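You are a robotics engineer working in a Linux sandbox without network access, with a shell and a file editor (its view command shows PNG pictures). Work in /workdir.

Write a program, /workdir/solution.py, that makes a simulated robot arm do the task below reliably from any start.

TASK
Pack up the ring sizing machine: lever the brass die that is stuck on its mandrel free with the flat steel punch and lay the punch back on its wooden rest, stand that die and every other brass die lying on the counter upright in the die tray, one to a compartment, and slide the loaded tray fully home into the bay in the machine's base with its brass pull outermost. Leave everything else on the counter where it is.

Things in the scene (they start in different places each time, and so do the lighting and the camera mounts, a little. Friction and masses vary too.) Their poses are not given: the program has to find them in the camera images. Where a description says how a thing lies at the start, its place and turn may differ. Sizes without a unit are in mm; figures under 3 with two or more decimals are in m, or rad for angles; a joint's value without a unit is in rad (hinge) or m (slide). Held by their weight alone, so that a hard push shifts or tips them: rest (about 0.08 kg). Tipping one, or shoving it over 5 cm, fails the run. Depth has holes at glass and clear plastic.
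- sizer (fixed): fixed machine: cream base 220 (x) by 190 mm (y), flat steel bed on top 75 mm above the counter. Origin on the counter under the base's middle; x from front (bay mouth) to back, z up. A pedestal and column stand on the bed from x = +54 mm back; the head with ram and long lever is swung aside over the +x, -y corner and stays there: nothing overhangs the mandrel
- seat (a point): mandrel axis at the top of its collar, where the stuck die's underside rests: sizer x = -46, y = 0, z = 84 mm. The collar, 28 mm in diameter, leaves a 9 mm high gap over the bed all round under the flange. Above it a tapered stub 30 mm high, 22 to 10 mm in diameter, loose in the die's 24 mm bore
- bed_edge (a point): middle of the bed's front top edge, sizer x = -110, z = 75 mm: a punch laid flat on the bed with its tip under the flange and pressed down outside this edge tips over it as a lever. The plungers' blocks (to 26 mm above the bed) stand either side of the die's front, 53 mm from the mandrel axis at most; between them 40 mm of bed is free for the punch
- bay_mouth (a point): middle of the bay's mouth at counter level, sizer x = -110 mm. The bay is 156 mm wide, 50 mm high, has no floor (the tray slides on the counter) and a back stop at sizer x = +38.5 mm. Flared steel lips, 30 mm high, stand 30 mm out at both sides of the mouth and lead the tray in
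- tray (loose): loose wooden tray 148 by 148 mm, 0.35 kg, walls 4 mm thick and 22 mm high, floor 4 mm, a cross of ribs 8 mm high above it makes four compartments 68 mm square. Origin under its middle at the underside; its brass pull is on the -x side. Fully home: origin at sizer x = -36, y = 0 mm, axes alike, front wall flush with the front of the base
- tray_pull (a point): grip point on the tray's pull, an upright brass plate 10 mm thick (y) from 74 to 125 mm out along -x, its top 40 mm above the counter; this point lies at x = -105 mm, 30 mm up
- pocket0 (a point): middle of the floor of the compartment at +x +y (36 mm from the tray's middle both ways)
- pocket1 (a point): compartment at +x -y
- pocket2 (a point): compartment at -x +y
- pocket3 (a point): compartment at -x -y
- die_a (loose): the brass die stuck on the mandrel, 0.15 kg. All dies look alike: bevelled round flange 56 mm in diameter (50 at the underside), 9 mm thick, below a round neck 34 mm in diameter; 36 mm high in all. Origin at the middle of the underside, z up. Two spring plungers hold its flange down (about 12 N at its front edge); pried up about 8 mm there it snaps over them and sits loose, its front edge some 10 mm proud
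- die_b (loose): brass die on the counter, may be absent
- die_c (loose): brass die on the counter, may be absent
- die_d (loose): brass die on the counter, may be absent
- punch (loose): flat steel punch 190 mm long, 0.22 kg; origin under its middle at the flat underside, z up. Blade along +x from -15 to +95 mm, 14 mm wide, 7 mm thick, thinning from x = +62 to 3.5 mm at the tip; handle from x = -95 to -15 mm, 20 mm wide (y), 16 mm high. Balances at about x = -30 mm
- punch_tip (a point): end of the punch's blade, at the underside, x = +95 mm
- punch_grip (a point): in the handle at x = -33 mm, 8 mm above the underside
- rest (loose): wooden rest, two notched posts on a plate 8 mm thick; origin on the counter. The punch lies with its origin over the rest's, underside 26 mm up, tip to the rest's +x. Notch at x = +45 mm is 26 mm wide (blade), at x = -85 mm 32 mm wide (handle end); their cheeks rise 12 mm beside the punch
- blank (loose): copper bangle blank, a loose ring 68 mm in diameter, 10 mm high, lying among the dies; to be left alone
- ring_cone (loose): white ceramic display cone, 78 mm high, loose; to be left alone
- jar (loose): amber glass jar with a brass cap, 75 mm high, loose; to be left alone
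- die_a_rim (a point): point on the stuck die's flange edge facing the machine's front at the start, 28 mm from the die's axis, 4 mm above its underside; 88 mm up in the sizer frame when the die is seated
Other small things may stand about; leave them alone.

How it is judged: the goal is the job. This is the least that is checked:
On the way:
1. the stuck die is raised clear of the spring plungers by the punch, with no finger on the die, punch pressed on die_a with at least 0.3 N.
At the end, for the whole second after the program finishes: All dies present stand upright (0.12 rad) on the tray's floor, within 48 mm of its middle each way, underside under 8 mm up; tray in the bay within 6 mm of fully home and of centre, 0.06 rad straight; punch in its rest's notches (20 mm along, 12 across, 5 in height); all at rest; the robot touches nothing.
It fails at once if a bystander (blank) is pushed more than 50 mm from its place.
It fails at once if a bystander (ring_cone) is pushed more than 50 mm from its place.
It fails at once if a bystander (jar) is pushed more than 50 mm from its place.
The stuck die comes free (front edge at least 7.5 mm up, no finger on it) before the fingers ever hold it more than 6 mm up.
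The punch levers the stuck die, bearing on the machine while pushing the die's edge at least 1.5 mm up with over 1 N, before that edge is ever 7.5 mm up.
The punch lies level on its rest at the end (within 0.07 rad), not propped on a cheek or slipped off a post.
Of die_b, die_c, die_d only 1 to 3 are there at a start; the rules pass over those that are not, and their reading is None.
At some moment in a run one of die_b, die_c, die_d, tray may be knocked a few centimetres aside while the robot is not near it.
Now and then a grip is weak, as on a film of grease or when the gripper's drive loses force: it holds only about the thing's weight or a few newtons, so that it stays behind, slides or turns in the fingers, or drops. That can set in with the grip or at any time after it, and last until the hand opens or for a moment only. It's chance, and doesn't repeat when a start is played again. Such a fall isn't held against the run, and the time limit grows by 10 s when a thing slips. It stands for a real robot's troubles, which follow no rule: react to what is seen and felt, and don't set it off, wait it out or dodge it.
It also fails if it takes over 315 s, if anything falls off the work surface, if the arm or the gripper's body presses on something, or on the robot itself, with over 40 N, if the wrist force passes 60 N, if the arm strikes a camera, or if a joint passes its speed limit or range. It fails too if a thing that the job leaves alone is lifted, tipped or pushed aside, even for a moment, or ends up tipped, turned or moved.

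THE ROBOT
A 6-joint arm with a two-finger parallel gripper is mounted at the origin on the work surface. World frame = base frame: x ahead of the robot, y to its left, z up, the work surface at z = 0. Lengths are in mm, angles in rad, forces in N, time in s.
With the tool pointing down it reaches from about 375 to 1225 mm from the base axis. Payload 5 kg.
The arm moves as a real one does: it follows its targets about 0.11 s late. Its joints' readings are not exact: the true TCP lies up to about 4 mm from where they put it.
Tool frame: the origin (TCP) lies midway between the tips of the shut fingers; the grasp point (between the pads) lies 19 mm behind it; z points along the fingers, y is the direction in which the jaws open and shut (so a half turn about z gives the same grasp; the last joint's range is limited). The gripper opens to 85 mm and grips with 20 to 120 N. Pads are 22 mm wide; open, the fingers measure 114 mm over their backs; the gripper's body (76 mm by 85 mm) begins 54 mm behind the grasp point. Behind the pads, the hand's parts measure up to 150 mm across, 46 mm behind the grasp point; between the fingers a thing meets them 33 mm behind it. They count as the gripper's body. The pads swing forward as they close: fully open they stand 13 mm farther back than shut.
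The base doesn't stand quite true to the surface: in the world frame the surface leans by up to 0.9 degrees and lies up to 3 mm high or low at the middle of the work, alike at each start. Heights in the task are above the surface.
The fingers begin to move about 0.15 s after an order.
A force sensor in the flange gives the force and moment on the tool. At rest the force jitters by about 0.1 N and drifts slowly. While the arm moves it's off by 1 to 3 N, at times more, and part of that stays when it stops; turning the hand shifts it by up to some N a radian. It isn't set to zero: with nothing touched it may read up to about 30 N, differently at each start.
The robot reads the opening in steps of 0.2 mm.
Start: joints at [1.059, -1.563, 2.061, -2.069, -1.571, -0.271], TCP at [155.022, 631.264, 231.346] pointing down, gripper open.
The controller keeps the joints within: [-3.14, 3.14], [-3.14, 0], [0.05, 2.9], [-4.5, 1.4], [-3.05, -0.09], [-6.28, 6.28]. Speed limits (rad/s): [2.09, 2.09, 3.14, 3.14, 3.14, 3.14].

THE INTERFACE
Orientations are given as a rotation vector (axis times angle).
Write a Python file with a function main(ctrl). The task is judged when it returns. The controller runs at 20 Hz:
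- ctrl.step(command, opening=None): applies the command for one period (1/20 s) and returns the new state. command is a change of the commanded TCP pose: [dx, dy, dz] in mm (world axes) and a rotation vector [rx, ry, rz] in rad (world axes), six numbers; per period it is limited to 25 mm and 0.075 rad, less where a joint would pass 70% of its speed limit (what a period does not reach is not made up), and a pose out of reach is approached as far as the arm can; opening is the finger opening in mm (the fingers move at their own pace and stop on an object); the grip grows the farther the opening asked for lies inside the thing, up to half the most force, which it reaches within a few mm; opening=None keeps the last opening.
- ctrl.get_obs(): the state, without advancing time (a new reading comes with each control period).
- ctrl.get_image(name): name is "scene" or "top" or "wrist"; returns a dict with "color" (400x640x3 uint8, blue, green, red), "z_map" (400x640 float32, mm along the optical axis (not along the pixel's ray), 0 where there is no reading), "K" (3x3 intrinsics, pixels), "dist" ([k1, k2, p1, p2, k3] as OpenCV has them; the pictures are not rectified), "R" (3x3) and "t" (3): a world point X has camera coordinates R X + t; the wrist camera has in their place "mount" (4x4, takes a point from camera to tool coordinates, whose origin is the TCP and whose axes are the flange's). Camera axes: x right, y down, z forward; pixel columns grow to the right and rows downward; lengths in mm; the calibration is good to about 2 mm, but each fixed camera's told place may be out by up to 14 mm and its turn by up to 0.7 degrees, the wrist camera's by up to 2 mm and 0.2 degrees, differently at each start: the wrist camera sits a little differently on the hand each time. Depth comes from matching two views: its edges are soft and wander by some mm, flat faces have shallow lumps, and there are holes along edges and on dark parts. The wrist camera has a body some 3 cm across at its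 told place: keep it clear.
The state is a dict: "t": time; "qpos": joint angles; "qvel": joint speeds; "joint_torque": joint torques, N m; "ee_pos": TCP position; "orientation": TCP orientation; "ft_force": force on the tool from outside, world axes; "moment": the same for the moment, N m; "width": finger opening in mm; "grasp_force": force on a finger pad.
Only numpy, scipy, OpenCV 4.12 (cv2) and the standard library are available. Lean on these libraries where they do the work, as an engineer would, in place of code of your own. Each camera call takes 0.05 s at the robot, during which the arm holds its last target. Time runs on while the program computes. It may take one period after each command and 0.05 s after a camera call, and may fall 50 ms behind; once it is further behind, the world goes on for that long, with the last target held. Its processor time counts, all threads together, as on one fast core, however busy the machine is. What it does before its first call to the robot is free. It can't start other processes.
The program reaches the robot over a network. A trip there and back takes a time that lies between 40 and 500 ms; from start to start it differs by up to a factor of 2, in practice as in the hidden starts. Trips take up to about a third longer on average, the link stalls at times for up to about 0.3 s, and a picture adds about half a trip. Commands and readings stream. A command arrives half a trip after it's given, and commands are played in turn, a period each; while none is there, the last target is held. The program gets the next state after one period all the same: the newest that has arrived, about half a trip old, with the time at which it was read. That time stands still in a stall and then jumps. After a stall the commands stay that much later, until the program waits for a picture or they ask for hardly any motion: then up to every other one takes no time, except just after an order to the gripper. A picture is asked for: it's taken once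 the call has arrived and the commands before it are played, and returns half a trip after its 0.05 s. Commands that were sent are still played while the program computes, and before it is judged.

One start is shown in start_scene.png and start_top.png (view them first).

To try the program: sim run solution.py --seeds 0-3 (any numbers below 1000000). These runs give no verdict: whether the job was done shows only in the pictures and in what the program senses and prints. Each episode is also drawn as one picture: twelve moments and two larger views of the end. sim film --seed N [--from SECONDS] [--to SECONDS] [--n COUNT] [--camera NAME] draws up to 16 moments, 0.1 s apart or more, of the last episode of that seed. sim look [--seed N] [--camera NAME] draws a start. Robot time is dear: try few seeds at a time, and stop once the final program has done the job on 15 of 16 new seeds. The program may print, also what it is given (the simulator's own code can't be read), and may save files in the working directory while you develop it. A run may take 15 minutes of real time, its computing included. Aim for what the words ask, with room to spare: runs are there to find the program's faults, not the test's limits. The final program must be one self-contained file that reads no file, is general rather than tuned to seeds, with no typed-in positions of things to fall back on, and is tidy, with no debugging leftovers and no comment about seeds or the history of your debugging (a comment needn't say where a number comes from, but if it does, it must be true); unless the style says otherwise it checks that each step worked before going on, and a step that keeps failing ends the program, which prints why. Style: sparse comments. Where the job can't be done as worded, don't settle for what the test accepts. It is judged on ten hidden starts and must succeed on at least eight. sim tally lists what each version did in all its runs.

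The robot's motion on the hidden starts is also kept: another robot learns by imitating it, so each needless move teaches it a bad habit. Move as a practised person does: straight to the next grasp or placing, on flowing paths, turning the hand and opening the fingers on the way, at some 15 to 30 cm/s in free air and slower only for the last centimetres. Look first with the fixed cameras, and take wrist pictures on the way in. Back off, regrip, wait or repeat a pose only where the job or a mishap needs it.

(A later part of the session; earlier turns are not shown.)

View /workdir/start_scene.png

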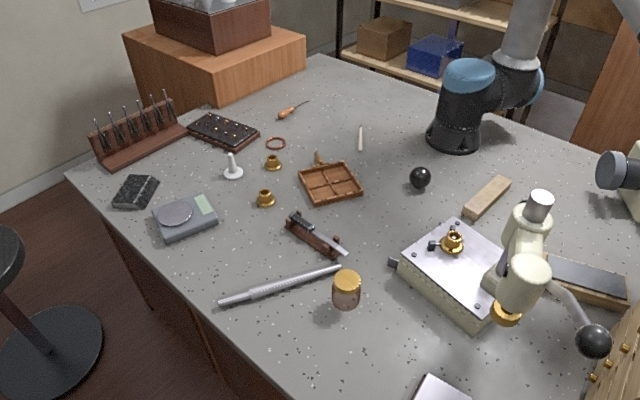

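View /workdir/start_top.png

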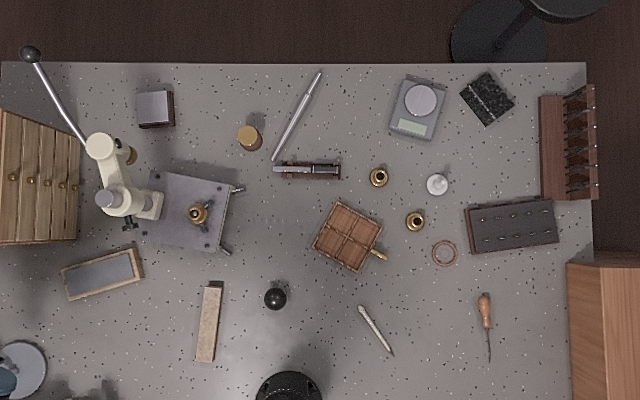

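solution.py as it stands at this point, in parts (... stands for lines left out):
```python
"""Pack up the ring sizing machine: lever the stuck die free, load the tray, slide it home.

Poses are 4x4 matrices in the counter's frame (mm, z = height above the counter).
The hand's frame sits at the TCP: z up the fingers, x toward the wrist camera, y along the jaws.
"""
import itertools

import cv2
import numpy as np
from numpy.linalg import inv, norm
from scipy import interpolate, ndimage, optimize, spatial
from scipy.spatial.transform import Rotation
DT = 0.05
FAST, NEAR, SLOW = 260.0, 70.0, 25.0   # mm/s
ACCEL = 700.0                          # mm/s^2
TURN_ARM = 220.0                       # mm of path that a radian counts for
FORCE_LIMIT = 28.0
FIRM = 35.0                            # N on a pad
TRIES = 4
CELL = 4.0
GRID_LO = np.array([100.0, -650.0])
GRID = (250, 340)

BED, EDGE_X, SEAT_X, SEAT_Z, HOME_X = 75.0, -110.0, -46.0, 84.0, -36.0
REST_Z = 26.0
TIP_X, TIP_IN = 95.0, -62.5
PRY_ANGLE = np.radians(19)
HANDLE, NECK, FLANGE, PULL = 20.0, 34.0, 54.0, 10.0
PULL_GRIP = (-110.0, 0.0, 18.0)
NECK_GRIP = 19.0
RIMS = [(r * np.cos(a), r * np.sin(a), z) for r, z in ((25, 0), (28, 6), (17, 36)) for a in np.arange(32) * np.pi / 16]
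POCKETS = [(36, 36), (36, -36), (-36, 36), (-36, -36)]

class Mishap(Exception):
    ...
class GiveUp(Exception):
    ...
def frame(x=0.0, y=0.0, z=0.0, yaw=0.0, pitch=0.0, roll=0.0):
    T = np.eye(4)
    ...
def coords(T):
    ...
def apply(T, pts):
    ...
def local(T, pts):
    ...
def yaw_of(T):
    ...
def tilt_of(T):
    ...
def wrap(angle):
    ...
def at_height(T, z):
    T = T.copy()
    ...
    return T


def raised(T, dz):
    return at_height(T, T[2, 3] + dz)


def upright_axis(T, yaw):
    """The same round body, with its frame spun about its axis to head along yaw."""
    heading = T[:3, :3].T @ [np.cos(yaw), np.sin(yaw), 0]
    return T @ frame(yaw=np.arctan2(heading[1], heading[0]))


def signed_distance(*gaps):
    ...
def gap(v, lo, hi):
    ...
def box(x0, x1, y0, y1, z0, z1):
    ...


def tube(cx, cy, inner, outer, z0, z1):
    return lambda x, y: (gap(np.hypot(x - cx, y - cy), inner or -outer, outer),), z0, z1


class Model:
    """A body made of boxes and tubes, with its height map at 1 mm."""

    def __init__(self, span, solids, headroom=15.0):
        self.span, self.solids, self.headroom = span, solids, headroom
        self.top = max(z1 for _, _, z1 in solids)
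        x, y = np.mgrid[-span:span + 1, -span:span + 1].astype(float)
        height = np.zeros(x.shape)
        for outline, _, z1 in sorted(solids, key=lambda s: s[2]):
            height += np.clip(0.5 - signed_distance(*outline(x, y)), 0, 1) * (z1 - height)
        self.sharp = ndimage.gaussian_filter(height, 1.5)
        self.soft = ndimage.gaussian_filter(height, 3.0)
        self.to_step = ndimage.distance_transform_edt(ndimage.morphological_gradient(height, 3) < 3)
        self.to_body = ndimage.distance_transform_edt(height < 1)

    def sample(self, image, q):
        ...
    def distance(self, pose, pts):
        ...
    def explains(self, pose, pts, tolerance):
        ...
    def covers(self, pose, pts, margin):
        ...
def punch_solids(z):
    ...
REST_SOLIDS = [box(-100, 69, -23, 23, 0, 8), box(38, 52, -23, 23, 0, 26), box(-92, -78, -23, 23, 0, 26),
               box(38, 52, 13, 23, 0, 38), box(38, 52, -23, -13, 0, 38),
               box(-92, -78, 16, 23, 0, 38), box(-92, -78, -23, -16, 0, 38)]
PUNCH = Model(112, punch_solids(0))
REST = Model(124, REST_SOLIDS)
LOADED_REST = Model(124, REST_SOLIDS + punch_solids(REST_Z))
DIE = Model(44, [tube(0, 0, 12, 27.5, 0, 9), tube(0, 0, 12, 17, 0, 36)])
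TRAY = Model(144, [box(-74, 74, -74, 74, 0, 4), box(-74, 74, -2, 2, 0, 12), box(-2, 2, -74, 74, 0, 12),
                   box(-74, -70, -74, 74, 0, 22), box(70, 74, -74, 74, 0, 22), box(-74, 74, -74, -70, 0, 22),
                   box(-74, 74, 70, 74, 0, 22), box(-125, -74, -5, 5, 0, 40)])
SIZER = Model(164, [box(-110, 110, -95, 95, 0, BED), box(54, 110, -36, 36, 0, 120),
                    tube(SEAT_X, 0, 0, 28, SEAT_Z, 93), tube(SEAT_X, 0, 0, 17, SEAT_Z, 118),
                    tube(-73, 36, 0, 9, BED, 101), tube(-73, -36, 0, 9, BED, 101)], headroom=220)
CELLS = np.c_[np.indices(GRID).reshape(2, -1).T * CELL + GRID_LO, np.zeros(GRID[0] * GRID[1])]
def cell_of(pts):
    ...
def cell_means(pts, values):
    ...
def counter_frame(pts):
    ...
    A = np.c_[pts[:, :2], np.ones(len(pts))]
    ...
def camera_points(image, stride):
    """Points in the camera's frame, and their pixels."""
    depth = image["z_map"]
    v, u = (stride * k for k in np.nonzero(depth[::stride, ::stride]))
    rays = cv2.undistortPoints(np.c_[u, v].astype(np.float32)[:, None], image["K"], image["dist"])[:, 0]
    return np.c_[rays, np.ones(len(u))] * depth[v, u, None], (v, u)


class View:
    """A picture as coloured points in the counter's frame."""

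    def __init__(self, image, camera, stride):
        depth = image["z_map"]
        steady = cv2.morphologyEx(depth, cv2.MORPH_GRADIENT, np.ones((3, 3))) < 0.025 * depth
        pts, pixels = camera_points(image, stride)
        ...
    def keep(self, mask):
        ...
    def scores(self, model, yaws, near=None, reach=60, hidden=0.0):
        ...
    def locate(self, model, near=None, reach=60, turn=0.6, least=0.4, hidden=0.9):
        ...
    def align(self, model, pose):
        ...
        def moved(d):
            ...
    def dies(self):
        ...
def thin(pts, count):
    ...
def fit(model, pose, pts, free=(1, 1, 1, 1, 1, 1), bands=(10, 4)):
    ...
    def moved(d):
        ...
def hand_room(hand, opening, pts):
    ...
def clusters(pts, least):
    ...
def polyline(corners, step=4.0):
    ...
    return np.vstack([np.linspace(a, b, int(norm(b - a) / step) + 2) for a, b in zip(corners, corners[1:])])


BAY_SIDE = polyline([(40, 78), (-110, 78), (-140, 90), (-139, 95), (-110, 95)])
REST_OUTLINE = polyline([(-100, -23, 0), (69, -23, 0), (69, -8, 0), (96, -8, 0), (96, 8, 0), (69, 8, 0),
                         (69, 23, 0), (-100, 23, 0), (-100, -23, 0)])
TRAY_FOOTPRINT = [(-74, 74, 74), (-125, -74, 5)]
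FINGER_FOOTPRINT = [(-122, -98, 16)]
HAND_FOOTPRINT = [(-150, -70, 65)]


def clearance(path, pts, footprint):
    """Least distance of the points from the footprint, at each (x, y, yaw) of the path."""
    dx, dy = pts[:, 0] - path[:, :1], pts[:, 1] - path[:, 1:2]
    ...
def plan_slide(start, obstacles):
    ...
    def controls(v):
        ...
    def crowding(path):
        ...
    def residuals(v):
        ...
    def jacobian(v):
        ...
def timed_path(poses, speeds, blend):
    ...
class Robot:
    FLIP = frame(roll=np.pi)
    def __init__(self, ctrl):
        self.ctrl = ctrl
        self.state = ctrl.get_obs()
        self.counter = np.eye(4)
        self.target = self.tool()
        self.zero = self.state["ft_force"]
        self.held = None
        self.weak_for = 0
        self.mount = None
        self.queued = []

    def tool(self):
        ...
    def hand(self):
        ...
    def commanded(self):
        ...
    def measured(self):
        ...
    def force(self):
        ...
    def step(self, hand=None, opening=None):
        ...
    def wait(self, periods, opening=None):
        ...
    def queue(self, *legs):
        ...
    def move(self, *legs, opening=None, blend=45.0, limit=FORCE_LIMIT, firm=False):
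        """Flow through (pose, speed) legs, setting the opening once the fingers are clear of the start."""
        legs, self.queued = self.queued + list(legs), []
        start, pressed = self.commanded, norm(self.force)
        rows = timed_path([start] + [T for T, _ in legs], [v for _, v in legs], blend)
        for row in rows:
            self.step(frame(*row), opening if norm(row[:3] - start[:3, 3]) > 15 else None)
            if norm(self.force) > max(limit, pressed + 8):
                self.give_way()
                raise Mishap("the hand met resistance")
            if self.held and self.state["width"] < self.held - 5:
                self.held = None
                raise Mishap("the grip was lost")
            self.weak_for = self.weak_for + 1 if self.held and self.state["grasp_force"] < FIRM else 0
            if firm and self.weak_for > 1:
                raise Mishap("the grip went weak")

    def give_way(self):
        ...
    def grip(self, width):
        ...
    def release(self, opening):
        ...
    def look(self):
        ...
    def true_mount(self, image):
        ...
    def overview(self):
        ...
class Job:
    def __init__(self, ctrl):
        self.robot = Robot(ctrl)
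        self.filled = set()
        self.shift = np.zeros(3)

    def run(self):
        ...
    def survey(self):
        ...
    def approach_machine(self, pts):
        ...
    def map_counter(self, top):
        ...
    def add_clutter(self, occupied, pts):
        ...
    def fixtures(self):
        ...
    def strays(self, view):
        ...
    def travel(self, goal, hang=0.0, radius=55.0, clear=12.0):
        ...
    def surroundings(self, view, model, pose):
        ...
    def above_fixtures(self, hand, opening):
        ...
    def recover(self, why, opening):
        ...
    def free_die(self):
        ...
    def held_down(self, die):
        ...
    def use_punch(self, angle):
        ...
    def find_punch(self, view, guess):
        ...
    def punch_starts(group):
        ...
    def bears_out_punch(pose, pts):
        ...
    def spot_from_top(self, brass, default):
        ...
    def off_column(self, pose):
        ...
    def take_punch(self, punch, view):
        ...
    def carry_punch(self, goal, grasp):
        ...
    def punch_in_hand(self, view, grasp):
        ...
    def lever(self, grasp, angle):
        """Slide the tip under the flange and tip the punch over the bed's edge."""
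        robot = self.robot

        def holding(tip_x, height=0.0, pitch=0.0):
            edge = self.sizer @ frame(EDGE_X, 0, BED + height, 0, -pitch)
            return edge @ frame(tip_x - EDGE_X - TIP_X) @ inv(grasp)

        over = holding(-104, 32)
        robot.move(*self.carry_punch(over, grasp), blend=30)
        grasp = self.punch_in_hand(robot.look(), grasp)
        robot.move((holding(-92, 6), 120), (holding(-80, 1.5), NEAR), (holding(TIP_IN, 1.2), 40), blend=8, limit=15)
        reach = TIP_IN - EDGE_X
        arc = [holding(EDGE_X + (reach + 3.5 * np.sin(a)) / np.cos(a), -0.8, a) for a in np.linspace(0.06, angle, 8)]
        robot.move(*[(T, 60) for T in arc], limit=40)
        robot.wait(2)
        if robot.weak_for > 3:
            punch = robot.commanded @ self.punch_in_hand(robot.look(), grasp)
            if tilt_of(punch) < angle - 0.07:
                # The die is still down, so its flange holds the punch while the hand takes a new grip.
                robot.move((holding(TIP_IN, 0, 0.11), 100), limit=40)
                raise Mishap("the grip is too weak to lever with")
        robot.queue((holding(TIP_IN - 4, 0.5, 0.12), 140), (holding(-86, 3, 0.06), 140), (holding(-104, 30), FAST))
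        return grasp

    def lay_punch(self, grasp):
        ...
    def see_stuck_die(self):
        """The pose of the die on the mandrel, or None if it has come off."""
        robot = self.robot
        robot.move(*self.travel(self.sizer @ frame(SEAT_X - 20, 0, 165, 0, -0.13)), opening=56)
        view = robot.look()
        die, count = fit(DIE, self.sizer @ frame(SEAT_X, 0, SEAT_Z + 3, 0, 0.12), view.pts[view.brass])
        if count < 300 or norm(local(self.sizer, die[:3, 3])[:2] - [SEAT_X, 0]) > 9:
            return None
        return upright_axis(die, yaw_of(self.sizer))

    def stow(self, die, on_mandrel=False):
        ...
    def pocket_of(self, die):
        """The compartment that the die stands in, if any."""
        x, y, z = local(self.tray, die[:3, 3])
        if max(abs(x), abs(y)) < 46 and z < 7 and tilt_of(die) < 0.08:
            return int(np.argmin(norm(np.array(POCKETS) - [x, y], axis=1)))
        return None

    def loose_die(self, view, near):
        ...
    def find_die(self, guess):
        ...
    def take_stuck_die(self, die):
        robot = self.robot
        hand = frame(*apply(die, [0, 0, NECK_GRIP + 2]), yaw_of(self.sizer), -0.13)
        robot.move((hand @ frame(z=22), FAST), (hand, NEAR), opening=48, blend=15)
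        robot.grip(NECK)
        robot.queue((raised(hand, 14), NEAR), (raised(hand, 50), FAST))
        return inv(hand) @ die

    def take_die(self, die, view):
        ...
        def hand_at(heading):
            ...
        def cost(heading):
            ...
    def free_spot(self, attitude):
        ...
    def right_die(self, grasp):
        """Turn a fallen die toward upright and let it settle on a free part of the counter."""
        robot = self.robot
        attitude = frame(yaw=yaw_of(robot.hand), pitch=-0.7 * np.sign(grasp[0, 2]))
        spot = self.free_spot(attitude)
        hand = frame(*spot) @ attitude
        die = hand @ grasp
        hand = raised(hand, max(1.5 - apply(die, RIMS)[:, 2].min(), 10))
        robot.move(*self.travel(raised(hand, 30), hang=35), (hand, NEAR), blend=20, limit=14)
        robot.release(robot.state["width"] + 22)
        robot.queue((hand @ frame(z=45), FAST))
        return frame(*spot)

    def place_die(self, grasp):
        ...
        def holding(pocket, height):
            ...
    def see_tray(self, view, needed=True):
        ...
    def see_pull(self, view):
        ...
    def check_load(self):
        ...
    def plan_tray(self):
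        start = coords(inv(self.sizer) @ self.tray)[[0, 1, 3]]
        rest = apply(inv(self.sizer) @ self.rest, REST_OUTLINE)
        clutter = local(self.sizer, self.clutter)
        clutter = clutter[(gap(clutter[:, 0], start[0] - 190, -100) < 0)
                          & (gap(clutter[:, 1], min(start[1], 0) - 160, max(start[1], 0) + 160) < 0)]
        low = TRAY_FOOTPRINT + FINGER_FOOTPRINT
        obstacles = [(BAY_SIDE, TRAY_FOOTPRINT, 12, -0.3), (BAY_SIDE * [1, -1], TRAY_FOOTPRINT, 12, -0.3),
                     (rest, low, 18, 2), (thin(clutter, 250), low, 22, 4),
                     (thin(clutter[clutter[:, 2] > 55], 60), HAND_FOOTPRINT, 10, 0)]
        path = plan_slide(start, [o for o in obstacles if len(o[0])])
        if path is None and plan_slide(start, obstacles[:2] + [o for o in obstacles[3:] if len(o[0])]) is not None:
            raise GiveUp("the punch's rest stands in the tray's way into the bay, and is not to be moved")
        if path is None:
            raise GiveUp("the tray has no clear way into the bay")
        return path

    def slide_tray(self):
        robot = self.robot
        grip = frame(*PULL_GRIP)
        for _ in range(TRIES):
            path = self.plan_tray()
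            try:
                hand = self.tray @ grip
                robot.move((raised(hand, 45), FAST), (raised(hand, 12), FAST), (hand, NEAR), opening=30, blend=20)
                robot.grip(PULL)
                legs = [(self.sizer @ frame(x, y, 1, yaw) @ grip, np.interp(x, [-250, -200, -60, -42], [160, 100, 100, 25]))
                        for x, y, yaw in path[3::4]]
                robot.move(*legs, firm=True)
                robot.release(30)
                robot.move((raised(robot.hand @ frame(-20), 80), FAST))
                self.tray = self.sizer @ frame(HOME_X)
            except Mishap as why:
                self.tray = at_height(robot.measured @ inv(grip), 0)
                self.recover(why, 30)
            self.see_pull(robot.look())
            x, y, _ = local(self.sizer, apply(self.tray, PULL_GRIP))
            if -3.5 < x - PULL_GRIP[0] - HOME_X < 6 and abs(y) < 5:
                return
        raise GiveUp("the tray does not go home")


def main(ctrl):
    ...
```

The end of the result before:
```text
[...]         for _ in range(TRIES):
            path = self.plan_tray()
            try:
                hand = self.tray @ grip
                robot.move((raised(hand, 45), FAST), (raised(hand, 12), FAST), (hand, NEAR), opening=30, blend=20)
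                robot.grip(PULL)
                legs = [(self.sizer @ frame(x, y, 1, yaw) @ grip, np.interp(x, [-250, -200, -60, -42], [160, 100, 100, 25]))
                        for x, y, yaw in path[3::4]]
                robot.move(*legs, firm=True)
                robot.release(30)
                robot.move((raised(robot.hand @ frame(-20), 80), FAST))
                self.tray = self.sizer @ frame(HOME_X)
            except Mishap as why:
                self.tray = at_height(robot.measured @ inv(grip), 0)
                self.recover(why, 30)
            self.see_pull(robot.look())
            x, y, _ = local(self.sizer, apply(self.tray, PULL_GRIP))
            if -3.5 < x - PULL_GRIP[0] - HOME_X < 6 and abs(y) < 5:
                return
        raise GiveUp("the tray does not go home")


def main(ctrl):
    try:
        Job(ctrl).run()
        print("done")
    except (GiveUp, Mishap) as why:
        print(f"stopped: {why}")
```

```bash
cd /workdir; python3 - <<'E'
s=open('solution.py').read()
def rep(a,b,n=1):
    global s
    assert s.count(a)>=1,a
    s=s.replace(a,b)
rep("np.radians(19)","np.radians(20)")
rep("np.cos(a), -0.8, a)","np.cos(a), -1.2, a)")
rep("and z < 7 and tilt_of","and 2 < z < 7 and tilt_of")
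rep("thin(clutter, 250)","thin(clutter, 600)")
rep("[(-122, -98, 16)]","[(-122, -98, 21)]")
rep("and is not to be moved","and is not to be moved")
rep('''                legs = [(self.sizer @ frame(x, y, 1, yaw) @ grip, np.interp(x, [-250, -200, -60, -42], [160, 100, 100, 25]))
                        for x, y, yaw in path[3::4]]
''','''                legs = [(self.sizer @ frame(x, y, 1, yaw) @ grip, np.interp(x, *SLIDE_SPEEDS))
                        for x, y, yaw in path[3::4]]
''')
rep("ACCEL = ","SLIDE_SPEEDS = (-250, -200, -60, -42), (160, 100, 100, SLOW)   # tray's x in the sizer's frame, mm/s\nACCEL = ")
rep('''        die = hand @ grasp
        hand = raised(hand, max(1.5 - apply(die, RIMS)''','''        hand = raised(hand, max(1.5 - apply(hand @ grasp, RIMS)''')
rep('''"""Pack up''','''"""Pack up''')
rep("        self.shift = np.zeros(3)\n","")
rep("upright_axis","spun_to")
rep('''        hand = frame(*apply(die, [0, 0, NECK_GRIP + 2]), yaw_of(self.sizer), -0.13)''','''        hand = frame(*apply(die, [0, 0, NECK_GRIP + 2]), yaw_of(self.sizer), LEAN)''')
rep("0, 165, 0, -0.13)","0, 165, 0, LEAN)")
rep("PRY_ANGLE = ","LEAN = -0.13                           # over the mandrel, to keep the wrist camera off the column\nPRY_ANGLE = ")
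rep("    def __init__(self, span, solids, headroom=15.0):","    def __init__(self, span, solids, headroom=15.0):")
rep('''with its height map at 1 mm."""''','''with its height map at 1 mm.

    Points more than headroom above its top are taken to hide it, not to contradict it.
    """''')
rep('''"""A picture as coloured points in the counter's frame."""''','''"""A picture as coloured points in the counter's frame; steady points lie away from depth edges."""''')
rep("        self.held = None\n        self.weak_for = 0\n","        self.held = None       # width of the thing in the fingers\n        self.weak_for = 0      # periods for which its grip has been weak\n")
open('solution.py','w').write(s)
E
awk 'length>120{print FILENAME": "FNR}' solution.py; sed -n '335,700p' solution.py
```

```bash
cd /workdir; sed -n '700,915p' solution.py; OMP_NUM_THREADS=1 python3 t6.py | cut -c1-110 | awk '{$2=$3=$4="";print}' | grep -E "way|^(4|16|25|35|37|39) "
```

```text
solution.py: 371
BAY_SIDE = polyline([(40, 78), (-110, 78), (-140, 90), (-139, 95), (-110, 95)])
REST_OUTLINE = polyline([(-100, -23, 0), (69, -23, 0), (69, -8, 0), (96, -8, 0), (96, 8, 0), (69, 8, 0),
                         (69, 23, 0), (-100, 23, 0), (-100, -23, 0)])
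TRAY_FOOTPRINT = [(-74, 74, 74), (-125, -74, 5)]
FINGER_FOOTPRINT = [(-122, -98, 21)]
HAND_FOOTPRINT = [(-150, -70, 65)]


def clearance(path, pts, footprint):
    """Least distance of the points from the footprint, at each (x, y, yaw) of the path."""
    dx, dy = pts[:, 0] - path[:, :1], pts[:, 1] - path[:, 1:2]
    c, s = np.cos(path[:, 2:]), np.sin(path[:, 2:])
    x, y = c * dx + s * dy, abs(c * dy - s * dx)
    return np.min([signed_distance(gap(x, x0, x1), y - half).min(1) for x0, x1, half in footprint], axis=0)


def plan_slide(start, obstacles):
    """A smooth (x, y, yaw) path to home in the sizer's frame, or None.

    Each obstacle is (points, footprint, clearance wanted, clearance needed).
    """
    count, scale = 14, np.array([1, 1, 120.0])
    knots = np.r_[[0] * 3, np.linspace(0, 1, count - 2), [1] * 3]
    basis = interpolate.BSpline.design_matrix(np.linspace(0, 1, 56), knots, 3).toarray()
    fine = interpolate.BSpline.design_matrix(np.linspace(0, 1, 160), knots, 3).toarray()
    stiff = np.vstack([0.12 * np.diff(np.eye(count), 1, axis=0), 0.3 * np.diff(np.eye(count), 2, axis=0)])
    home = np.array([HOME_X, 0, 0])
    lead_in = home - [min(25, (HOME_X - start[0]) / 8), 0, 0]

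    def controls(v):
        return np.vstack([start * scale, v.reshape(-1, 3), lead_in, home])

    def crowding(path):
        terms = []
        for pts, footprint, wanted, needed in obstacles:
            room = clearance(path / scale, pts, footprint)
            terms.append(0.15 * np.maximum(wanted - room, 0) + (3 * np.maximum(needed + 2 - room, 0) + 20 * np.maximum(needed + 0.6 - room, 0)))
        return np.array(terms)

    def residuals(v):
        return np.r_[(stiff @ controls(v)).ravel(), crowding(basis @ controls(v)).ravel()]

    def jacobian(v):
        path = basis @ controls(v)
        base = crowding(path)
        slope = np.stack([crowding(path + 0.05 * e) - base for e in np.eye(3)], axis=-1) / 0.05
        return np.vstack([np.kron(stiff[:, 1:-2], np.eye(3)),
                          np.einsum("osk,sc->osck", slope, basis[:, 1:-2]).reshape(-1, len(v))])

    side = np.sign(start[1])
    for swing in (0.0, 0.25, 0.5):
        gate = [max(start[0], -220), 110 * swing * side, -swing * side]
        corners = [start, gate, [-150, 0, 0], home] if start[0] < -170 else [start, home]
        guess = thin(polyline(np.array(corners) * scale, 1.0), count)[1:-2]
        v = optimize.least_squares(residuals, guess.ravel(), jacobian, ftol=2e-3, max_nfev=40).x
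        path = fine @ controls(v) / scale
        rooms = [(clearance(path, pts, footprint), needed) for pts, footprint, _, needed in obstacles]
        if all(room.min() >= min(needed, room[0] - 0.5) for room, needed in rooms):
            return path
    return None


# ---------------------------------------------------------------- motion

def timed_path(poses, speeds, blend):
    """Pose coordinates, one row a period, along the poses with their corners rounded."""
    weight = np.array([1, 1, 1, TURN_ARM, TURN_ARM, TURN_ARM])
    corners = np.array([coords(T) for T in poses])
    corners[:, 3] = np.unwrap(corners[:, 3])
    corners *= weight
    distinct = norm(np.diff(corners, axis=0), axis=1) > 0.01
    if not distinct.any():
        return corners[-1:] / weight
    corners, speeds = corners[np.r_[True, distinct]], np.asarray(speeds, float)[distinct]
    legs = np.diff(corners, axis=0)
    lengths = norm(legs, axis=1)
    legs /= lengths[:, None]
    cuts = np.r_[0, np.minimum(blend, 0.49 * np.minimum(lengths[:-1], lengths[1:])), 0]
    pieces, limits = [], []
    for k, leg in enumerate(legs):
        a, b, corner = corners[k] + cuts[k] * leg, corners[k + 1] - cuts[k + 1] * leg, corners[k + 1]
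        pieces.append(np.linspace(a, b, int(norm(b - a)) + 3, endpoint=False))
        limits.append(np.full(len(pieces[-1]), speeds[k]))
        if k + 1 < len(legs):
            u = np.linspace(0, 1, int(2 * cuts[k + 1]) + 2, endpoint=False)[:, None]
            pieces.append((1 - u) ** 2 * b + 2 * u * (1 - u) * corner + u ** 2 * (corner + cuts[k + 1] * legs[k + 1]))
            bend = np.sqrt(1.5 * ACCEL * cuts[k + 1] / (norm(legs[k + 1] - leg) + 1e-6))
            limits.append(np.minimum(speeds[k] + u[:, 0] * (speeds[k + 1] - speeds[k]), bend))
    points = np.vstack(pieces + [corners[-1]])
    arc = np.r_[0, np.cumsum(norm(np.diff(points, axis=0), axis=1))]
    square = np.concatenate(limits + [[0]]) ** 2
    square[0] = 0
    gain = 2 * ACCEL * arc
    square = np.minimum(np.minimum.accumulate(square - gain) + gain,
                        np.minimum.accumulate((square + gain)[::-1])[::-1] - gain)
    speed = np.sqrt(np.maximum(square, 0))
    times = np.r_[0, np.cumsum(2 * np.diff(arc) / (speed[1:] + speed[:-1]))]
    ticks = np.clip(np.arange(0, times[-1] + 2 * DT, DT), 0, times[-1])
    rows = interpolate.interp1d(times, points, axis=0)(ticks)
    return ndimage.uniform_filter1d(rows, 3, axis=0, mode="nearest") / weight


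class Robot:
    FLIP = frame(roll=np.pi)

    def __init__(self, ctrl):
        self.ctrl = ctrl
        self.state = ctrl.get_obs()
        self.counter = np.eye(4)
        self.target = self.tool()
        self.zero = self.state["ft_force"]
        self.held = None       # width of the thing in the fingers
        self.weak_for = 0      # periods for which its grip has been weak
        self.mount = None
        self.queued = []

    def tool(self):
        T = frame(*self.state["ee_pos"])
        T[:3, :3] = Rotation.from_rotvec(self.state["orientation"]).as_matrix()
        return T

    @property
    def hand(self):
        """The pose that the next move starts from."""
        return self.queued[-1][0] if self.queued else self.commanded

    @property
    def commanded(self):
        return inv(self.counter) @ self.target @ self.FLIP

    @property
    def measured(self):
        return inv(self.counter) @ self.tool() @ self.FLIP

    @property
    def force(self):
        return self.state["ft_force"] - self.zero

    def step(self, hand=None, opening=None):
        target = self.target if hand is None else self.counter @ hand @ self.FLIP
        turn = Rotation.from_matrix(target[:3, :3] @ self.target[:3, :3].T).as_rotvec()
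        self.state = self.ctrl.step(np.r_[target[:3, 3] - self.target[:3, 3], turn], opening)
        self.target = target

    def wait(self, periods, opening=None):
        for _ in range(periods):
            self.step(opening=opening)

    def queue(self, *legs):
        """Legs that the next move begins with."""
        self.queued += legs

    def move(self, *legs, opening=None, blend=45.0, limit=FORCE_LIMIT, firm=False):
        """Flow through (pose, speed) legs, setting the opening once the fingers are clear of the start."""
        legs, self.queued = self.queued + list(legs), []
        start, pressed = self.commanded, norm(self.force)
        rows = timed_path([start] + [T for T, _ in legs], [v for _, v in legs], blend)
        for row in rows:
            self.step(frame(*row), opening if norm(row[:3] - start[:3, 3]) > 15 else None)
            if norm(self.force) > max(limit, pressed + 8):
                self.give_way()
                raise Mishap("the hand met resistance")
            if self.held and self.state["width"] < self.held - 5:
                self.held = None
                raise Mishap("the grip was lost")
            self.weak_for = self.weak_for + 1 if self.held and self.state["grasp_force"] < FIRM else 0
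            if firm and self.weak_for > 1:
                raise Mishap("the grip went weak")

    def give_way(self):
        """Return to where the arm was when it felt the contact."""
        here, back = coords(self.commanded), coords(self.measured)
        back[3] = here[3] + wrap(back[3] - here[3])
        for row in np.linspace(here, back, 2 + int(norm(back[:3] - here[:3]) / 12))[1:]:
            self.step(frame(*row))
        self.wait(8)

    def grip(self, width):
        widths = []
        for _ in range(50):
            self.step(opening=max(width - 10, 0))
            widths.append(self.state["width"])
            closed = self.state["grasp_force"] > 15 or widths[-1] < width - 6
            if closed and len(widths) > 2 and abs(widths[-1] - widths[-2]) < 0.3:
                break
        if abs(widths[-1] - width) > 5 or self.state["grasp_force"] < 15:
            raise Mishap("the grip did not take")
        self.held = width

    def release(self, opening):
        self.held = None
        self.wait(7, opening)

    def look(self):
        """A wrist picture without the hand in it, taken once the arm has settled."""
        self.wait(3)
        image = self.ctrl.get_image("wrist")
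        self.state = self.ctrl.get_obs()
        self.zero = self.state["ft_force"]
        if self.mount is None:
            self.mount = self.true_mount(image)
        view = View(image, self.tool() @ self.mount, 2)
        self.counter = view.counter
        x, y, z = local(self.measured, view.pts).T
        fingers = (abs(x) < 16 + 0.3 * z) & (abs(y) > self.state["width"] / 2 - 2.5) & (abs(y) < 80) & (z > -4)
        view.keep(~fingers & ~((z > 40) & (np.hypot(x, y) < 90)))
        return view

    def true_mount(self, image):
        """The told camera mount, shifted so that the open pads are seen where they are."""
        x, y, z = apply(self.FLIP @ image["mount"], camera_points(image, 1)[0]).T
        pads = (gap(z, 22, 45) < 0) & (abs(x) < 17) & (gap(abs(y), 36, 53) < 0)
        faces = [y[pads & (x < 6) & (side * y > 0)] for side in (1, -1)]
        if min(map(len, faces)) < 10:
            return image["mount"]
        middle = np.mean([np.median(face) for face in faces])
        front = np.median(x[pads & (x > 6) & (abs(y - middle) > 44.5)])
        return frame(11 - front, middle) @ image["mount"]

    def overview(self):
        image = self.ctrl.get_image("top")
        world_to_camera = frame(*image["t"])
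        world_to_camera[:3, :3] = image["R"]
        return View(image, inv(world_to_camera), 1)


# ---------------------------------------------------------------- the job

class Job:
    def __init__(self, ctrl):
        self.robot = Robot(ctrl)
        self.filled = set()

    def run(self):
        self.survey()
        self.stow(self.free_die(), on_mandrel=True)
        for _ in range(TRIES):
            while self.dies:
                self.dies.sort(key=lambda T: norm(T[:2, 3] - self.tray[:2, 3]))
                self.stow(self.dies.pop(0))
            self.check_load()
            if not self.dies:
                return self.slide_tray()
        raise GiveUp("the dies do not stay in their compartments")

    # -- finding things

    def survey(self):
        robot = self.robot
        top = robot.overview()
        self.sizer, self.rest, self.tray = (top.locate(m, hidden=0) for m in (SIZER, LOADED_REST, TRAY))
        if self.sizer is None or self.rest is None or self.tray is None:
            raise GiveUp("the machine, the punch or the tray is not in the top picture")
        self.dies = top.dies()
        self.approach_machine(top.pts)
        sizer = robot.look().locate(SIZER, self.sizer, reach=40, turn=0.1)
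        if sizer is None:
            raise GiveUp("the machine is not where the top camera saw it")
        self.shift = sizer[:3, 3] - self.sizer[:3, 3]
        self.sizer = sizer
        top.pts += self.shift
        for pose in [self.rest, self.tray] + self.dies:
            pose[:3, 3] += self.shift
        self.map_counter(top)

    def approach_machine(self, pts):
        """Take the shortest arch that clears the column, to look down on the bed."""
        start, goal = self.robot.hand, self.sizer @ frame(EDGE_X, 0, 210)
        x, y, z = local(self.sizer, pts).T
        tall = thin(pts[(gap(x, 0, 200) < 0) & (abs(y) < 120) & (gap(z, 150, 345) < 0)], 300)
        a, b = coords(start), coords(goal)
        side = np.r_[self.sizer[:3, 1], 0, 0, 0]
        u = np.sin(np.linspace(0, np.pi / 2, 25))[:, None]
        arches = []
        for out in range(0, 200, 20):
            for up in range(0, 260, 20):
                rows = a + u * (b - a) + 2.6 * u * np.sqrt(1 - u) * (out * side + [0, 0, up, 0, 0, 0])
                below = tall[:, 2] > rows[:, 2:3] - 30
                close = norm(tall[:, :2] - rows[:, None, :2], axis=2) < 105
                if not (below & close).any() and norm(rows[:, :2], axis=1).min() > min(390, norm(b[:2]) - 10):
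                    arches.append(rows)
        if not arches:
            raise GiveUp("there is no clear way past the machine's column")
        rows = min(arches, key=lambda r: norm(np.diff(r[:, :3], axis=0), axis=1).sum())
        self.robot.move(*[(frame(*row), FAST) for row in rows[1:]])

    def map_counter(self, top):
        """Note the things to be left alone, and the part of the counter well away from its edges."""
        height, seen = cell_means(top.pts, top.pts[:, 2])
        height = cv2.GaussianBlur(height, (0, 0), 0.7).ravel()
        counter = ndimage.binary_fill_holes(ndimage.binary_closing(seen, iterations=3))
        self.inland = ndimage.distance_transform_edt(counter).ravel() * CELL > 150
        saturation = cell_means(top.pts, top.saturation)[0].ravel()
        coloured = saturation > np.median(top.saturation) + 40
        self.clutter = np.empty((0, 3))
        self.add_clutter((height > 7) | (coloured & (height > 2.5)), top.pts)

    def add_clutter(self, occupied, pts):
        """Note the occupied cells that hold nothing the job deals with, each with its highest point."""
        known = [(SIZER, self.sizer), (LOADED_REST, self.rest), (TRAY, self.tray), *((DIE, T) for T in self.dies)]
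        for model, pose in known:
            occupied &= ~model.covers(pose, CELLS, 12)
        x, y, _ = local(self.sizer, CELLS).T
        occupied &= ~((gap(x, -152, -100) < 0) & (gap(abs(y), 66, 108) < 0))  # the bay's lips
        labels = ndimage.label(occupied.reshape(GRID), np.ones((3, 3)))[0].ravel()
        occupied &= np.bincount(labels)[labels] > 8
        highest = np.zeros(len(CELLS))
        np.maximum.at(highest, cell_of(pts), pts[:, 2])
        self.clutter = np.vstack([self.clutter, np.c_[CELLS[occupied, :2], highest[occupied]]])

    @property
    def fixtures(self):
        return (SIZER, self.sizer), (REST, self.rest), (TRAY, self.tray)

    def strays(self, view):
        """Mask of the points that belong to nothing known."""
        mask = np.zeros(len(CELLS), bool)
        mask[cell_of(self.clutter)] = True
        mask = ndimage.binary_dilation(mask.reshape(GRID), iterations=2).ravel()
        stray = ~mask[cell_of(view.pts)] & (gap(view.pts[:, 2], 3.5, 135) < 0)
        for model, pose in self.fixtures:
            stray[stray] = model.distance(pose, view.pts[stray]) > 3.5
        return stray

    def travel(self, goal, hang=0.0, radius=55.0, clear=12.0):
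        """Legs to the goal, high enough for what hangs below the fingers."""
        here = self.robot.hand
        line = np.linspace(here[:3, 3], goal[:3, 3], 16)
        floor = np.full(len(line), 42.0)
        close = norm(self.clutter[:, :2] - line[:, None, :2], axis=2) < radius
        floor = np.maximum(floor, (close * np.minimum(self.clutter[:, 2] + 8, 90)).max(1))
        floor[SIZER.covers(self.sizer, line, min(radius, 50))] = 122
        floor += hang + clear
        legs = []
        if here[2, 3] < floor[:4].max():
            legs.append((at_height(here, floor[:4].max() + 10), FAST))
            line[:, 2] = np.linspace(legs[0][0][2, 3], goal[2, 3], len(line))
        low = np.nonzero(line[1:-1, 2] < floor[1:-1])[0] + 1
        if len(low):
            a, b = coords(here), coords(goal)
            b[3] = a[3] + wrap(b[3] - a[3])
            for k in sorted({low[0] - 1, min(low[-1] + 1, len(line) - 2)}):
                legs.append((at_height(frame(*(a + (b - a) * k / (len(line) - 1))), floor[low].max()), FAST))
        return legs + [(goal, FAST)]

    def surroundings(self, view, model, pose):
        """What stands round a body that is to be gripped."""
        pts = view.pts[view.steady & (view.pts[:, 2] > 3) & (norm(view.pts - pose[:3, 3], axis=1) < 200)]
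        x, y, z = local(self.robot.measured, pts).T
        pts = pts[(model.distance(pose, pts) > 5) & ((z < -10) | (np.hypot(x, y) > 90))]
        return np.vstack([pts, self.clutter[self.clutter[:, 2] > 50]])

    def above_fixtures(self, hand, opening):
        """The pose, lifted if need be until the fingertips clear counter, machine, rest and tray."""
        tips = list(itertools.product((-11, 0, 11), np.linspace(-1, 1, 15) * (opening / 2 + 6), (1, 8, 15)))
        for lift in range(60):
            pts = apply(raised(hand, lift), tips)
            if min(pts[:, 2].min(), *(model.distance(pose, pts).min() for model, pose in self.fixtures)) > 2.5:
                break
        return raised(hand, lift)

    def recover(self, why, opening):
        """Let go and rise, ready to look again."""
        robot = self.robot
        print(f"{robot.state['t']:.0f} s: {why}")
        robot.release(opening)
```

```text
        robot.release(opening)
        x, y, z, yaw, _, _ = coords(robot.hand)
        robot.move((robot.hand @ frame(z=20), FAST), (frame(x, y, max(z + 30, 115), yaw), FAST), limit=np.inf)

    # -- the punch

    def free_die(self):
        """Lever the die free and put the punch back; returns what see_stuck_die then sees."""
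        for attempt in range(TRIES):
            self.use_punch(PRY_ANGLE + 0.03 * attempt)
            die = self.see_stuck_die()
            if not self.held_down(die):
                return die
            print("the die is still held down")
        raise GiveUp("the die does not come free")

    def held_down(self, die):
        return die is not None and apply(inv(self.sizer) @ die, [-28, 0, 0])[2] < SEAT_Z + 5

    def use_punch(self, angle):
        robot = self.robot
        robot.move(*self.travel(self.rest @ frame(-33, 0, 105)), opening=50)
        view = robot.look()
        rest = view.locate(LOADED_REST, self.rest, reach=30, turn=0.2)
        if rest is None:
            raise GiveUp("the punch is not on its rest")
        self.rest = rest
        punch, view = self.find_punch(view, rest @ frame(z=REST_Z))
        levered = False
        for _ in range(2 * TRIES):
            try:
                grasp = self.take_punch(punch, view)
                if not levered:
                    grasp = self.lever(grasp, angle)
                    levered = True
                self.lay_punch(grasp)
                guess = self.rest @ frame(z=REST_Z)
            except Mishap as why:
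                guess = robot.measured @ frame(33, 0, 10)
                self.recover(why, 50)
            punch, view = self.find_punch(robot.look(), guess)
            x, y, z, yaw, pitch, roll = coords(inv(self.rest) @ punch)
            if levered and abs(x) < 12 and abs(y) < 8 and abs(z - REST_Z) < 3 and norm([yaw / 4, pitch, roll]) < 0.05:
                return
        raise GiveUp("the punch keeps getting away")

    def find_punch(self, view, guess):
        """The punch's pose, however it lies; looks again from higher up if it is not wholly in view."""
        robot = self.robot
        for attempt in range(TRIES):
            steel = self.strays(view) & ~view.warm
            pts, firm = view.pts[steel], view.pts[steel & view.steady]
            punch = fit(PUNCH, guess, pts)[0]
            if self.bears_out_punch(punch, firm):
                return punch, view
            groups = [group for group in clusters(firm, 100) if np.ptp(group, axis=0).max() > 45][:2]
            for group in groups:
                fits = [fit(PUNCH, start, pts) for start in self.punch_starts(group)]
                fits = [result for result in fits if self.bears_out_punch(result[0], firm)]
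                if fits:
                    return max(fits, key=lambda result: result[1])[0], view
            if groups:
                middle = groups[0].mean(0)
            elif attempt:
                middle = self.spot_from_top(brass=False, default=guess[:3, 3])
            else:
                middle = guess[:3, 3]
            over = frame(*middle[:2], 190 + 30 * attempt, yaw_of(robot.hand)) @ frame(-35)
            robot.move(*self.travel(self.off_column(over)), opening=85)
            view = robot.look()
            self.see_tray(view, needed=False)
        raise GiveUp("the punch cannot be found")

    @staticmethod
    def punch_starts(group):
        """Poses that put the tip or the butt at either end of an oblong group of points."""
        middle = group.mean(0)
        axis = np.linalg.svd(group - middle, full_matrices=False)[2][0]
        for outward, roll in itertools.product((axis, -axis), np.arange(4) * np.pi / 2):
            end = middle + outward * ((group - middle) @ outward).max()
            heading = frame(*end, np.arctan2(outward[1], outward[0]), -np.arcsin(outward[2]))
            yield heading @ frame(-TIP_X, 0, -5, roll=roll) @ frame(z=-3)
            yield heading @ frame(-TIP_X, 0, -7, np.pi, roll=roll) @ frame(z=-8)

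    @staticmethod
    def bears_out_punch(pose, pts):
        """Whether the wide handle and the narrow blade are both seen, with few points out of place."""
        pts = pts[PUNCH.distance(pose, pts) < 12]
        x, y, _ = local(frame(*pose[:3, 3], yaw_of(pose)), pts[PUNCH.explains(pose, pts, 1)]).T
        seen = np.unique(x // 8)
        if (seen < -2).sum() < 6 or (seen >= 0).sum() < 7 or len(x) < 0.76 * len(pts):
            return False
        return y[x < -20].std() > 1.1 * y[x > 0].std()

    def spot_from_top(self, brass, default):
        """Where the top camera sees the largest stray thing of brass, or of steel."""
        top = self.robot.overview()
        top.pts += self.shift
        stray = self.strays(top) & (top.brass if brass else ~top.warm) & (top.pts[:, 2] > 7) & top.steady
        for model, pose in self.fixtures:
            stray &= model.distance(pose, top.pts) > 7
        groups = clusters(top.pts[stray], 25)
        return groups[0].mean(0) if groups else default

    def off_column(self, pose):
        """The pose, drawn back if need be so that the camera keeps clear of the column."""
        x, y, _ = local(self.sizer, pose[:3, 3])
        back = max(x + 80, 0) if abs(y) < 260 else 0
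        return frame(*(-back * self.sizer[:3, 0])) @ pose

    def take_punch(self, punch, view):
        """Grip the handle where there is room for the fingers; returns the punch's pose in the hand."""
        robot = self.robot
        yaw, pitch, roll = coords(punch)[3:]
        if abs(roll) > 0.8:
            raise GiveUp("the punch has fallen on its back or side, and the hand cannot turn it over")
        around = self.surroundings(view, PUNCH, punch)
        options = []
        for x, depth, opening in itertools.product((-33, -45, -57), (17, 11, 5, -2), (34, 28)):
            point = apply(punch, [x, 0, 8])
            hand = frame(*point, yaw, np.clip(pitch, -0.3, 0.3), np.clip(roll, -0.3, 0.3))
            hand = self.above_fixtures(hand @ frame(z=-depth), opening)
            depth = local(hand, point)[2]
            if depth > -3.5 and hand_room(hand, opening, around) > 1:
                options.append((min(depth, 6) + depth / 4 + x / 5 + opening / 3, hand, opening))
        if not options:
            raise GiveUp("the punch lies where the fingers cannot get at it")
        _, hand, opening = max(options, key=lambda option: option[0])
        far = norm(hand[:2, 3] - robot.hand[:2, 3]) > 40 or abs(wrap(yaw - yaw_of(robot.hand))) > 0.4
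        legs = self.travel(hand @ frame(z=75)) if far else []
        robot.move(*legs, (hand @ frame(z=35), FAST), (hand @ frame(z=12), FAST), (hand, NEAR), opening=opening)
        robot.grip(HANDLE)
        x, y, z = local(self.sizer, apply(punch, [TIP_X, 0, 0]))
        if np.hypot(x - SEAT_X, y) < 34 and z < SEAT_Z + 12:
            robot.queue((hand @ frame(-28), NEAR))
        elif x > EDGE_X - 10 and abs(y) < 78 and z < 50:
            robot.queue((raised(hand, 3) @ frame(EDGE_X - 15 - x), NEAR))
        return inv(hand) @ punch

    def carry_punch(self, goal, grasp):
        """Legs that take the punch over the plungers and whatever stands on the counter."""
        here = self.robot.hand
        cruise = 113 - grasp[2, 3] + 30 * (abs(wrap(yaw_of(goal) - yaw_of(here))) > 0.6)
        legs = [(at_height(here, cruise), FAST)] if here[2, 3] < cruise - 12 else []
        if goal[2, 3] < cruise - 12:
            legs.append((at_height(goal, cruise), FAST))
        return legs + [(goal, FAST)]

    def punch_in_hand(self, view, grasp):
        """The punch's pose in the hand; the jaws leave it free only to slide and to pitch."""
        hand = self.robot.measured
        pts = view.pts[view.steady & (abs(local(hand, view.pts)[:, 1]) < 12) & (view.pts[:, 2] > 44) & ~view.warm]
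        pts = pts[SIZER.distance(self.sizer, pts) > 3]
        x, _, z, _, pitch, _ = coords(grasp)
        best, most = None, 0
        for dx, dz, turn in itertools.product((0, 22, -22), (0, 12, -10), (0, 0.2, -0.2, 0.4, -0.4)):
            start = hand @ frame(0, 0, dz + 17, 0, turn) @ frame(x + dx, 0, z - 17, 0, pitch)
            pose, count = fit(PUNCH, start, pts, free=(1, 0, 1, 0, 1, 0))
            if count > most:
                best, most = pose, count
            if most >= 0.93 * len(pts):
                break
        if most < 150 or self.robot.state["width"] < HANDLE - 5:
            raise Mishap("the punch is not in the hand")
        return inv(hand) @ best

    def lever(self, grasp, angle):
        """Slide the tip under the flange and tip the punch over the bed's edge."""
        robot = self.robot

        def holding(tip_x, height=0.0, pitch=0.0):
            edge = self.sizer @ frame(EDGE_X, 0, BED + height, 0, -pitch)
            return edge @ frame(tip_x - EDGE_X - TIP_X) @ inv(grasp)

        over = holding(-104, 32)
        robot.move(*self.carry_punch(over, grasp), blend=30)
        grasp = self.punch_in_hand(robot.look(), grasp)
        robot.move((holding(-92, 6), 120), (holding(-80, 1.5), NEAR), (holding(TIP_IN, 1.2), 40), blend=8, limit=15)
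        reach = TIP_IN - EDGE_X
        arc = [holding(EDGE_X + (reach + 3.5 * np.sin(a)) / np.cos(a), -1.2, a) for a in np.linspace(0.06, angle, 8)]
        robot.move(*[(T, 60) for T in arc], limit=40)
        robot.wait(2)
        if robot.weak_for > 3:
            punch = robot.commanded @ self.punch_in_hand(robot.look(), grasp)
            if tilt_of(punch) < angle - 0.07:
                # The die is still down, so its flange holds the punch while the hand takes a new grip.
                robot.move((holding(TIP_IN, 0, 0.11), 100), limit=40)
                raise Mishap("the grip is too weak to lever with")
        robot.queue((holding(TIP_IN - 4, 0.5, 0.12), 140), (holding(-86, 3, 0.06), 140), (holding(-104, 30), FAST))
        return grasp

    def lay_punch(self, grasp):
        robot = self.robot
        over = self.rest @ frame(z=REST_Z + 50) @ inv(grasp)
        robot.move(*self.carry_punch(over, grasp), blend=30)
        view = robot.look()
        grasp = self.punch_in_hand(view, grasp)
        view.keep(PUNCH.distance(robot.measured @ grasp, view.pts) > 4)
        rest = view.locate(REST, self.rest, reach=35, turn=0.3, least=0.3)
        if rest is None:
            raise GiveUp("the punch's rest cannot be found")
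        self.rest = rest
        hand = self.rest @ frame(z=REST_Z + 0.5) @ inv(grasp)
        hand = self.above_fixtures(hand, 34)
        robot.move((raised(hand, 18), 150), (raised(hand, 5), NEAR), (hand, SLOW), blend=8, limit=12)
        robot.release(34)
        robot.move((raised(hand, 80), FAST), opening=44)

    # -- the dies

    def see_stuck_die(self):
        """The pose of the die on the mandrel, or None if it has come off."""
        robot = self.robot
        robot.move(*self.travel(self.sizer @ frame(SEAT_X - 20, 0, 165, 0, LEAN)), opening=56)
        view = robot.look()
        die, count = fit(DIE, self.sizer @ frame(SEAT_X, 0, SEAT_Z + 3, 0, 0.12), view.pts[view.brass])
1    2 0.66 0.03 z 230.0 plan 0.18 the punch's rest stands in the tray's way into the bay, and is n
4    3 0.7 0.03 z 230.0 plan 0.13 [ 0.7 1.3 3.2 35.1]
7    2 0.72 0.03 z 230.0 plan 0.4 the tray has no clear way into the bay
8    1 0.66 0.03 z 230.0 plan 0.18 the punch's rest stands in the tray's way into the bay, and is n
9    1 0.66 0.03 z 230.0 plan 0.25 the punch's rest stands in the tray's way into the bay, and is
16    3 0.56 0.03 z 230.0 plan 0.12 [ 1.5 4. 8.1 75.8]
25    1 0.67 0.03 z 317.0 plan 0.12 [ 1.5 1.6 50.9 11.7]
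35    3 0.69 0.03 z 230.0 plan 0.24 [ 1.8 1.6 10. 16.5]
36    3 0.71 0.03 z 230.0 plan 0.17 the punch's rest stands in the tray's way into the bay, and is
37    2 0.68 0.03 z 230.0 plan 0.11 [ 3.8 3.7 13.5 75.5]
39    3 0.67 0.03 z 230.0 plan 0.12 [ 2.7 4. 14.2 73.5]
```

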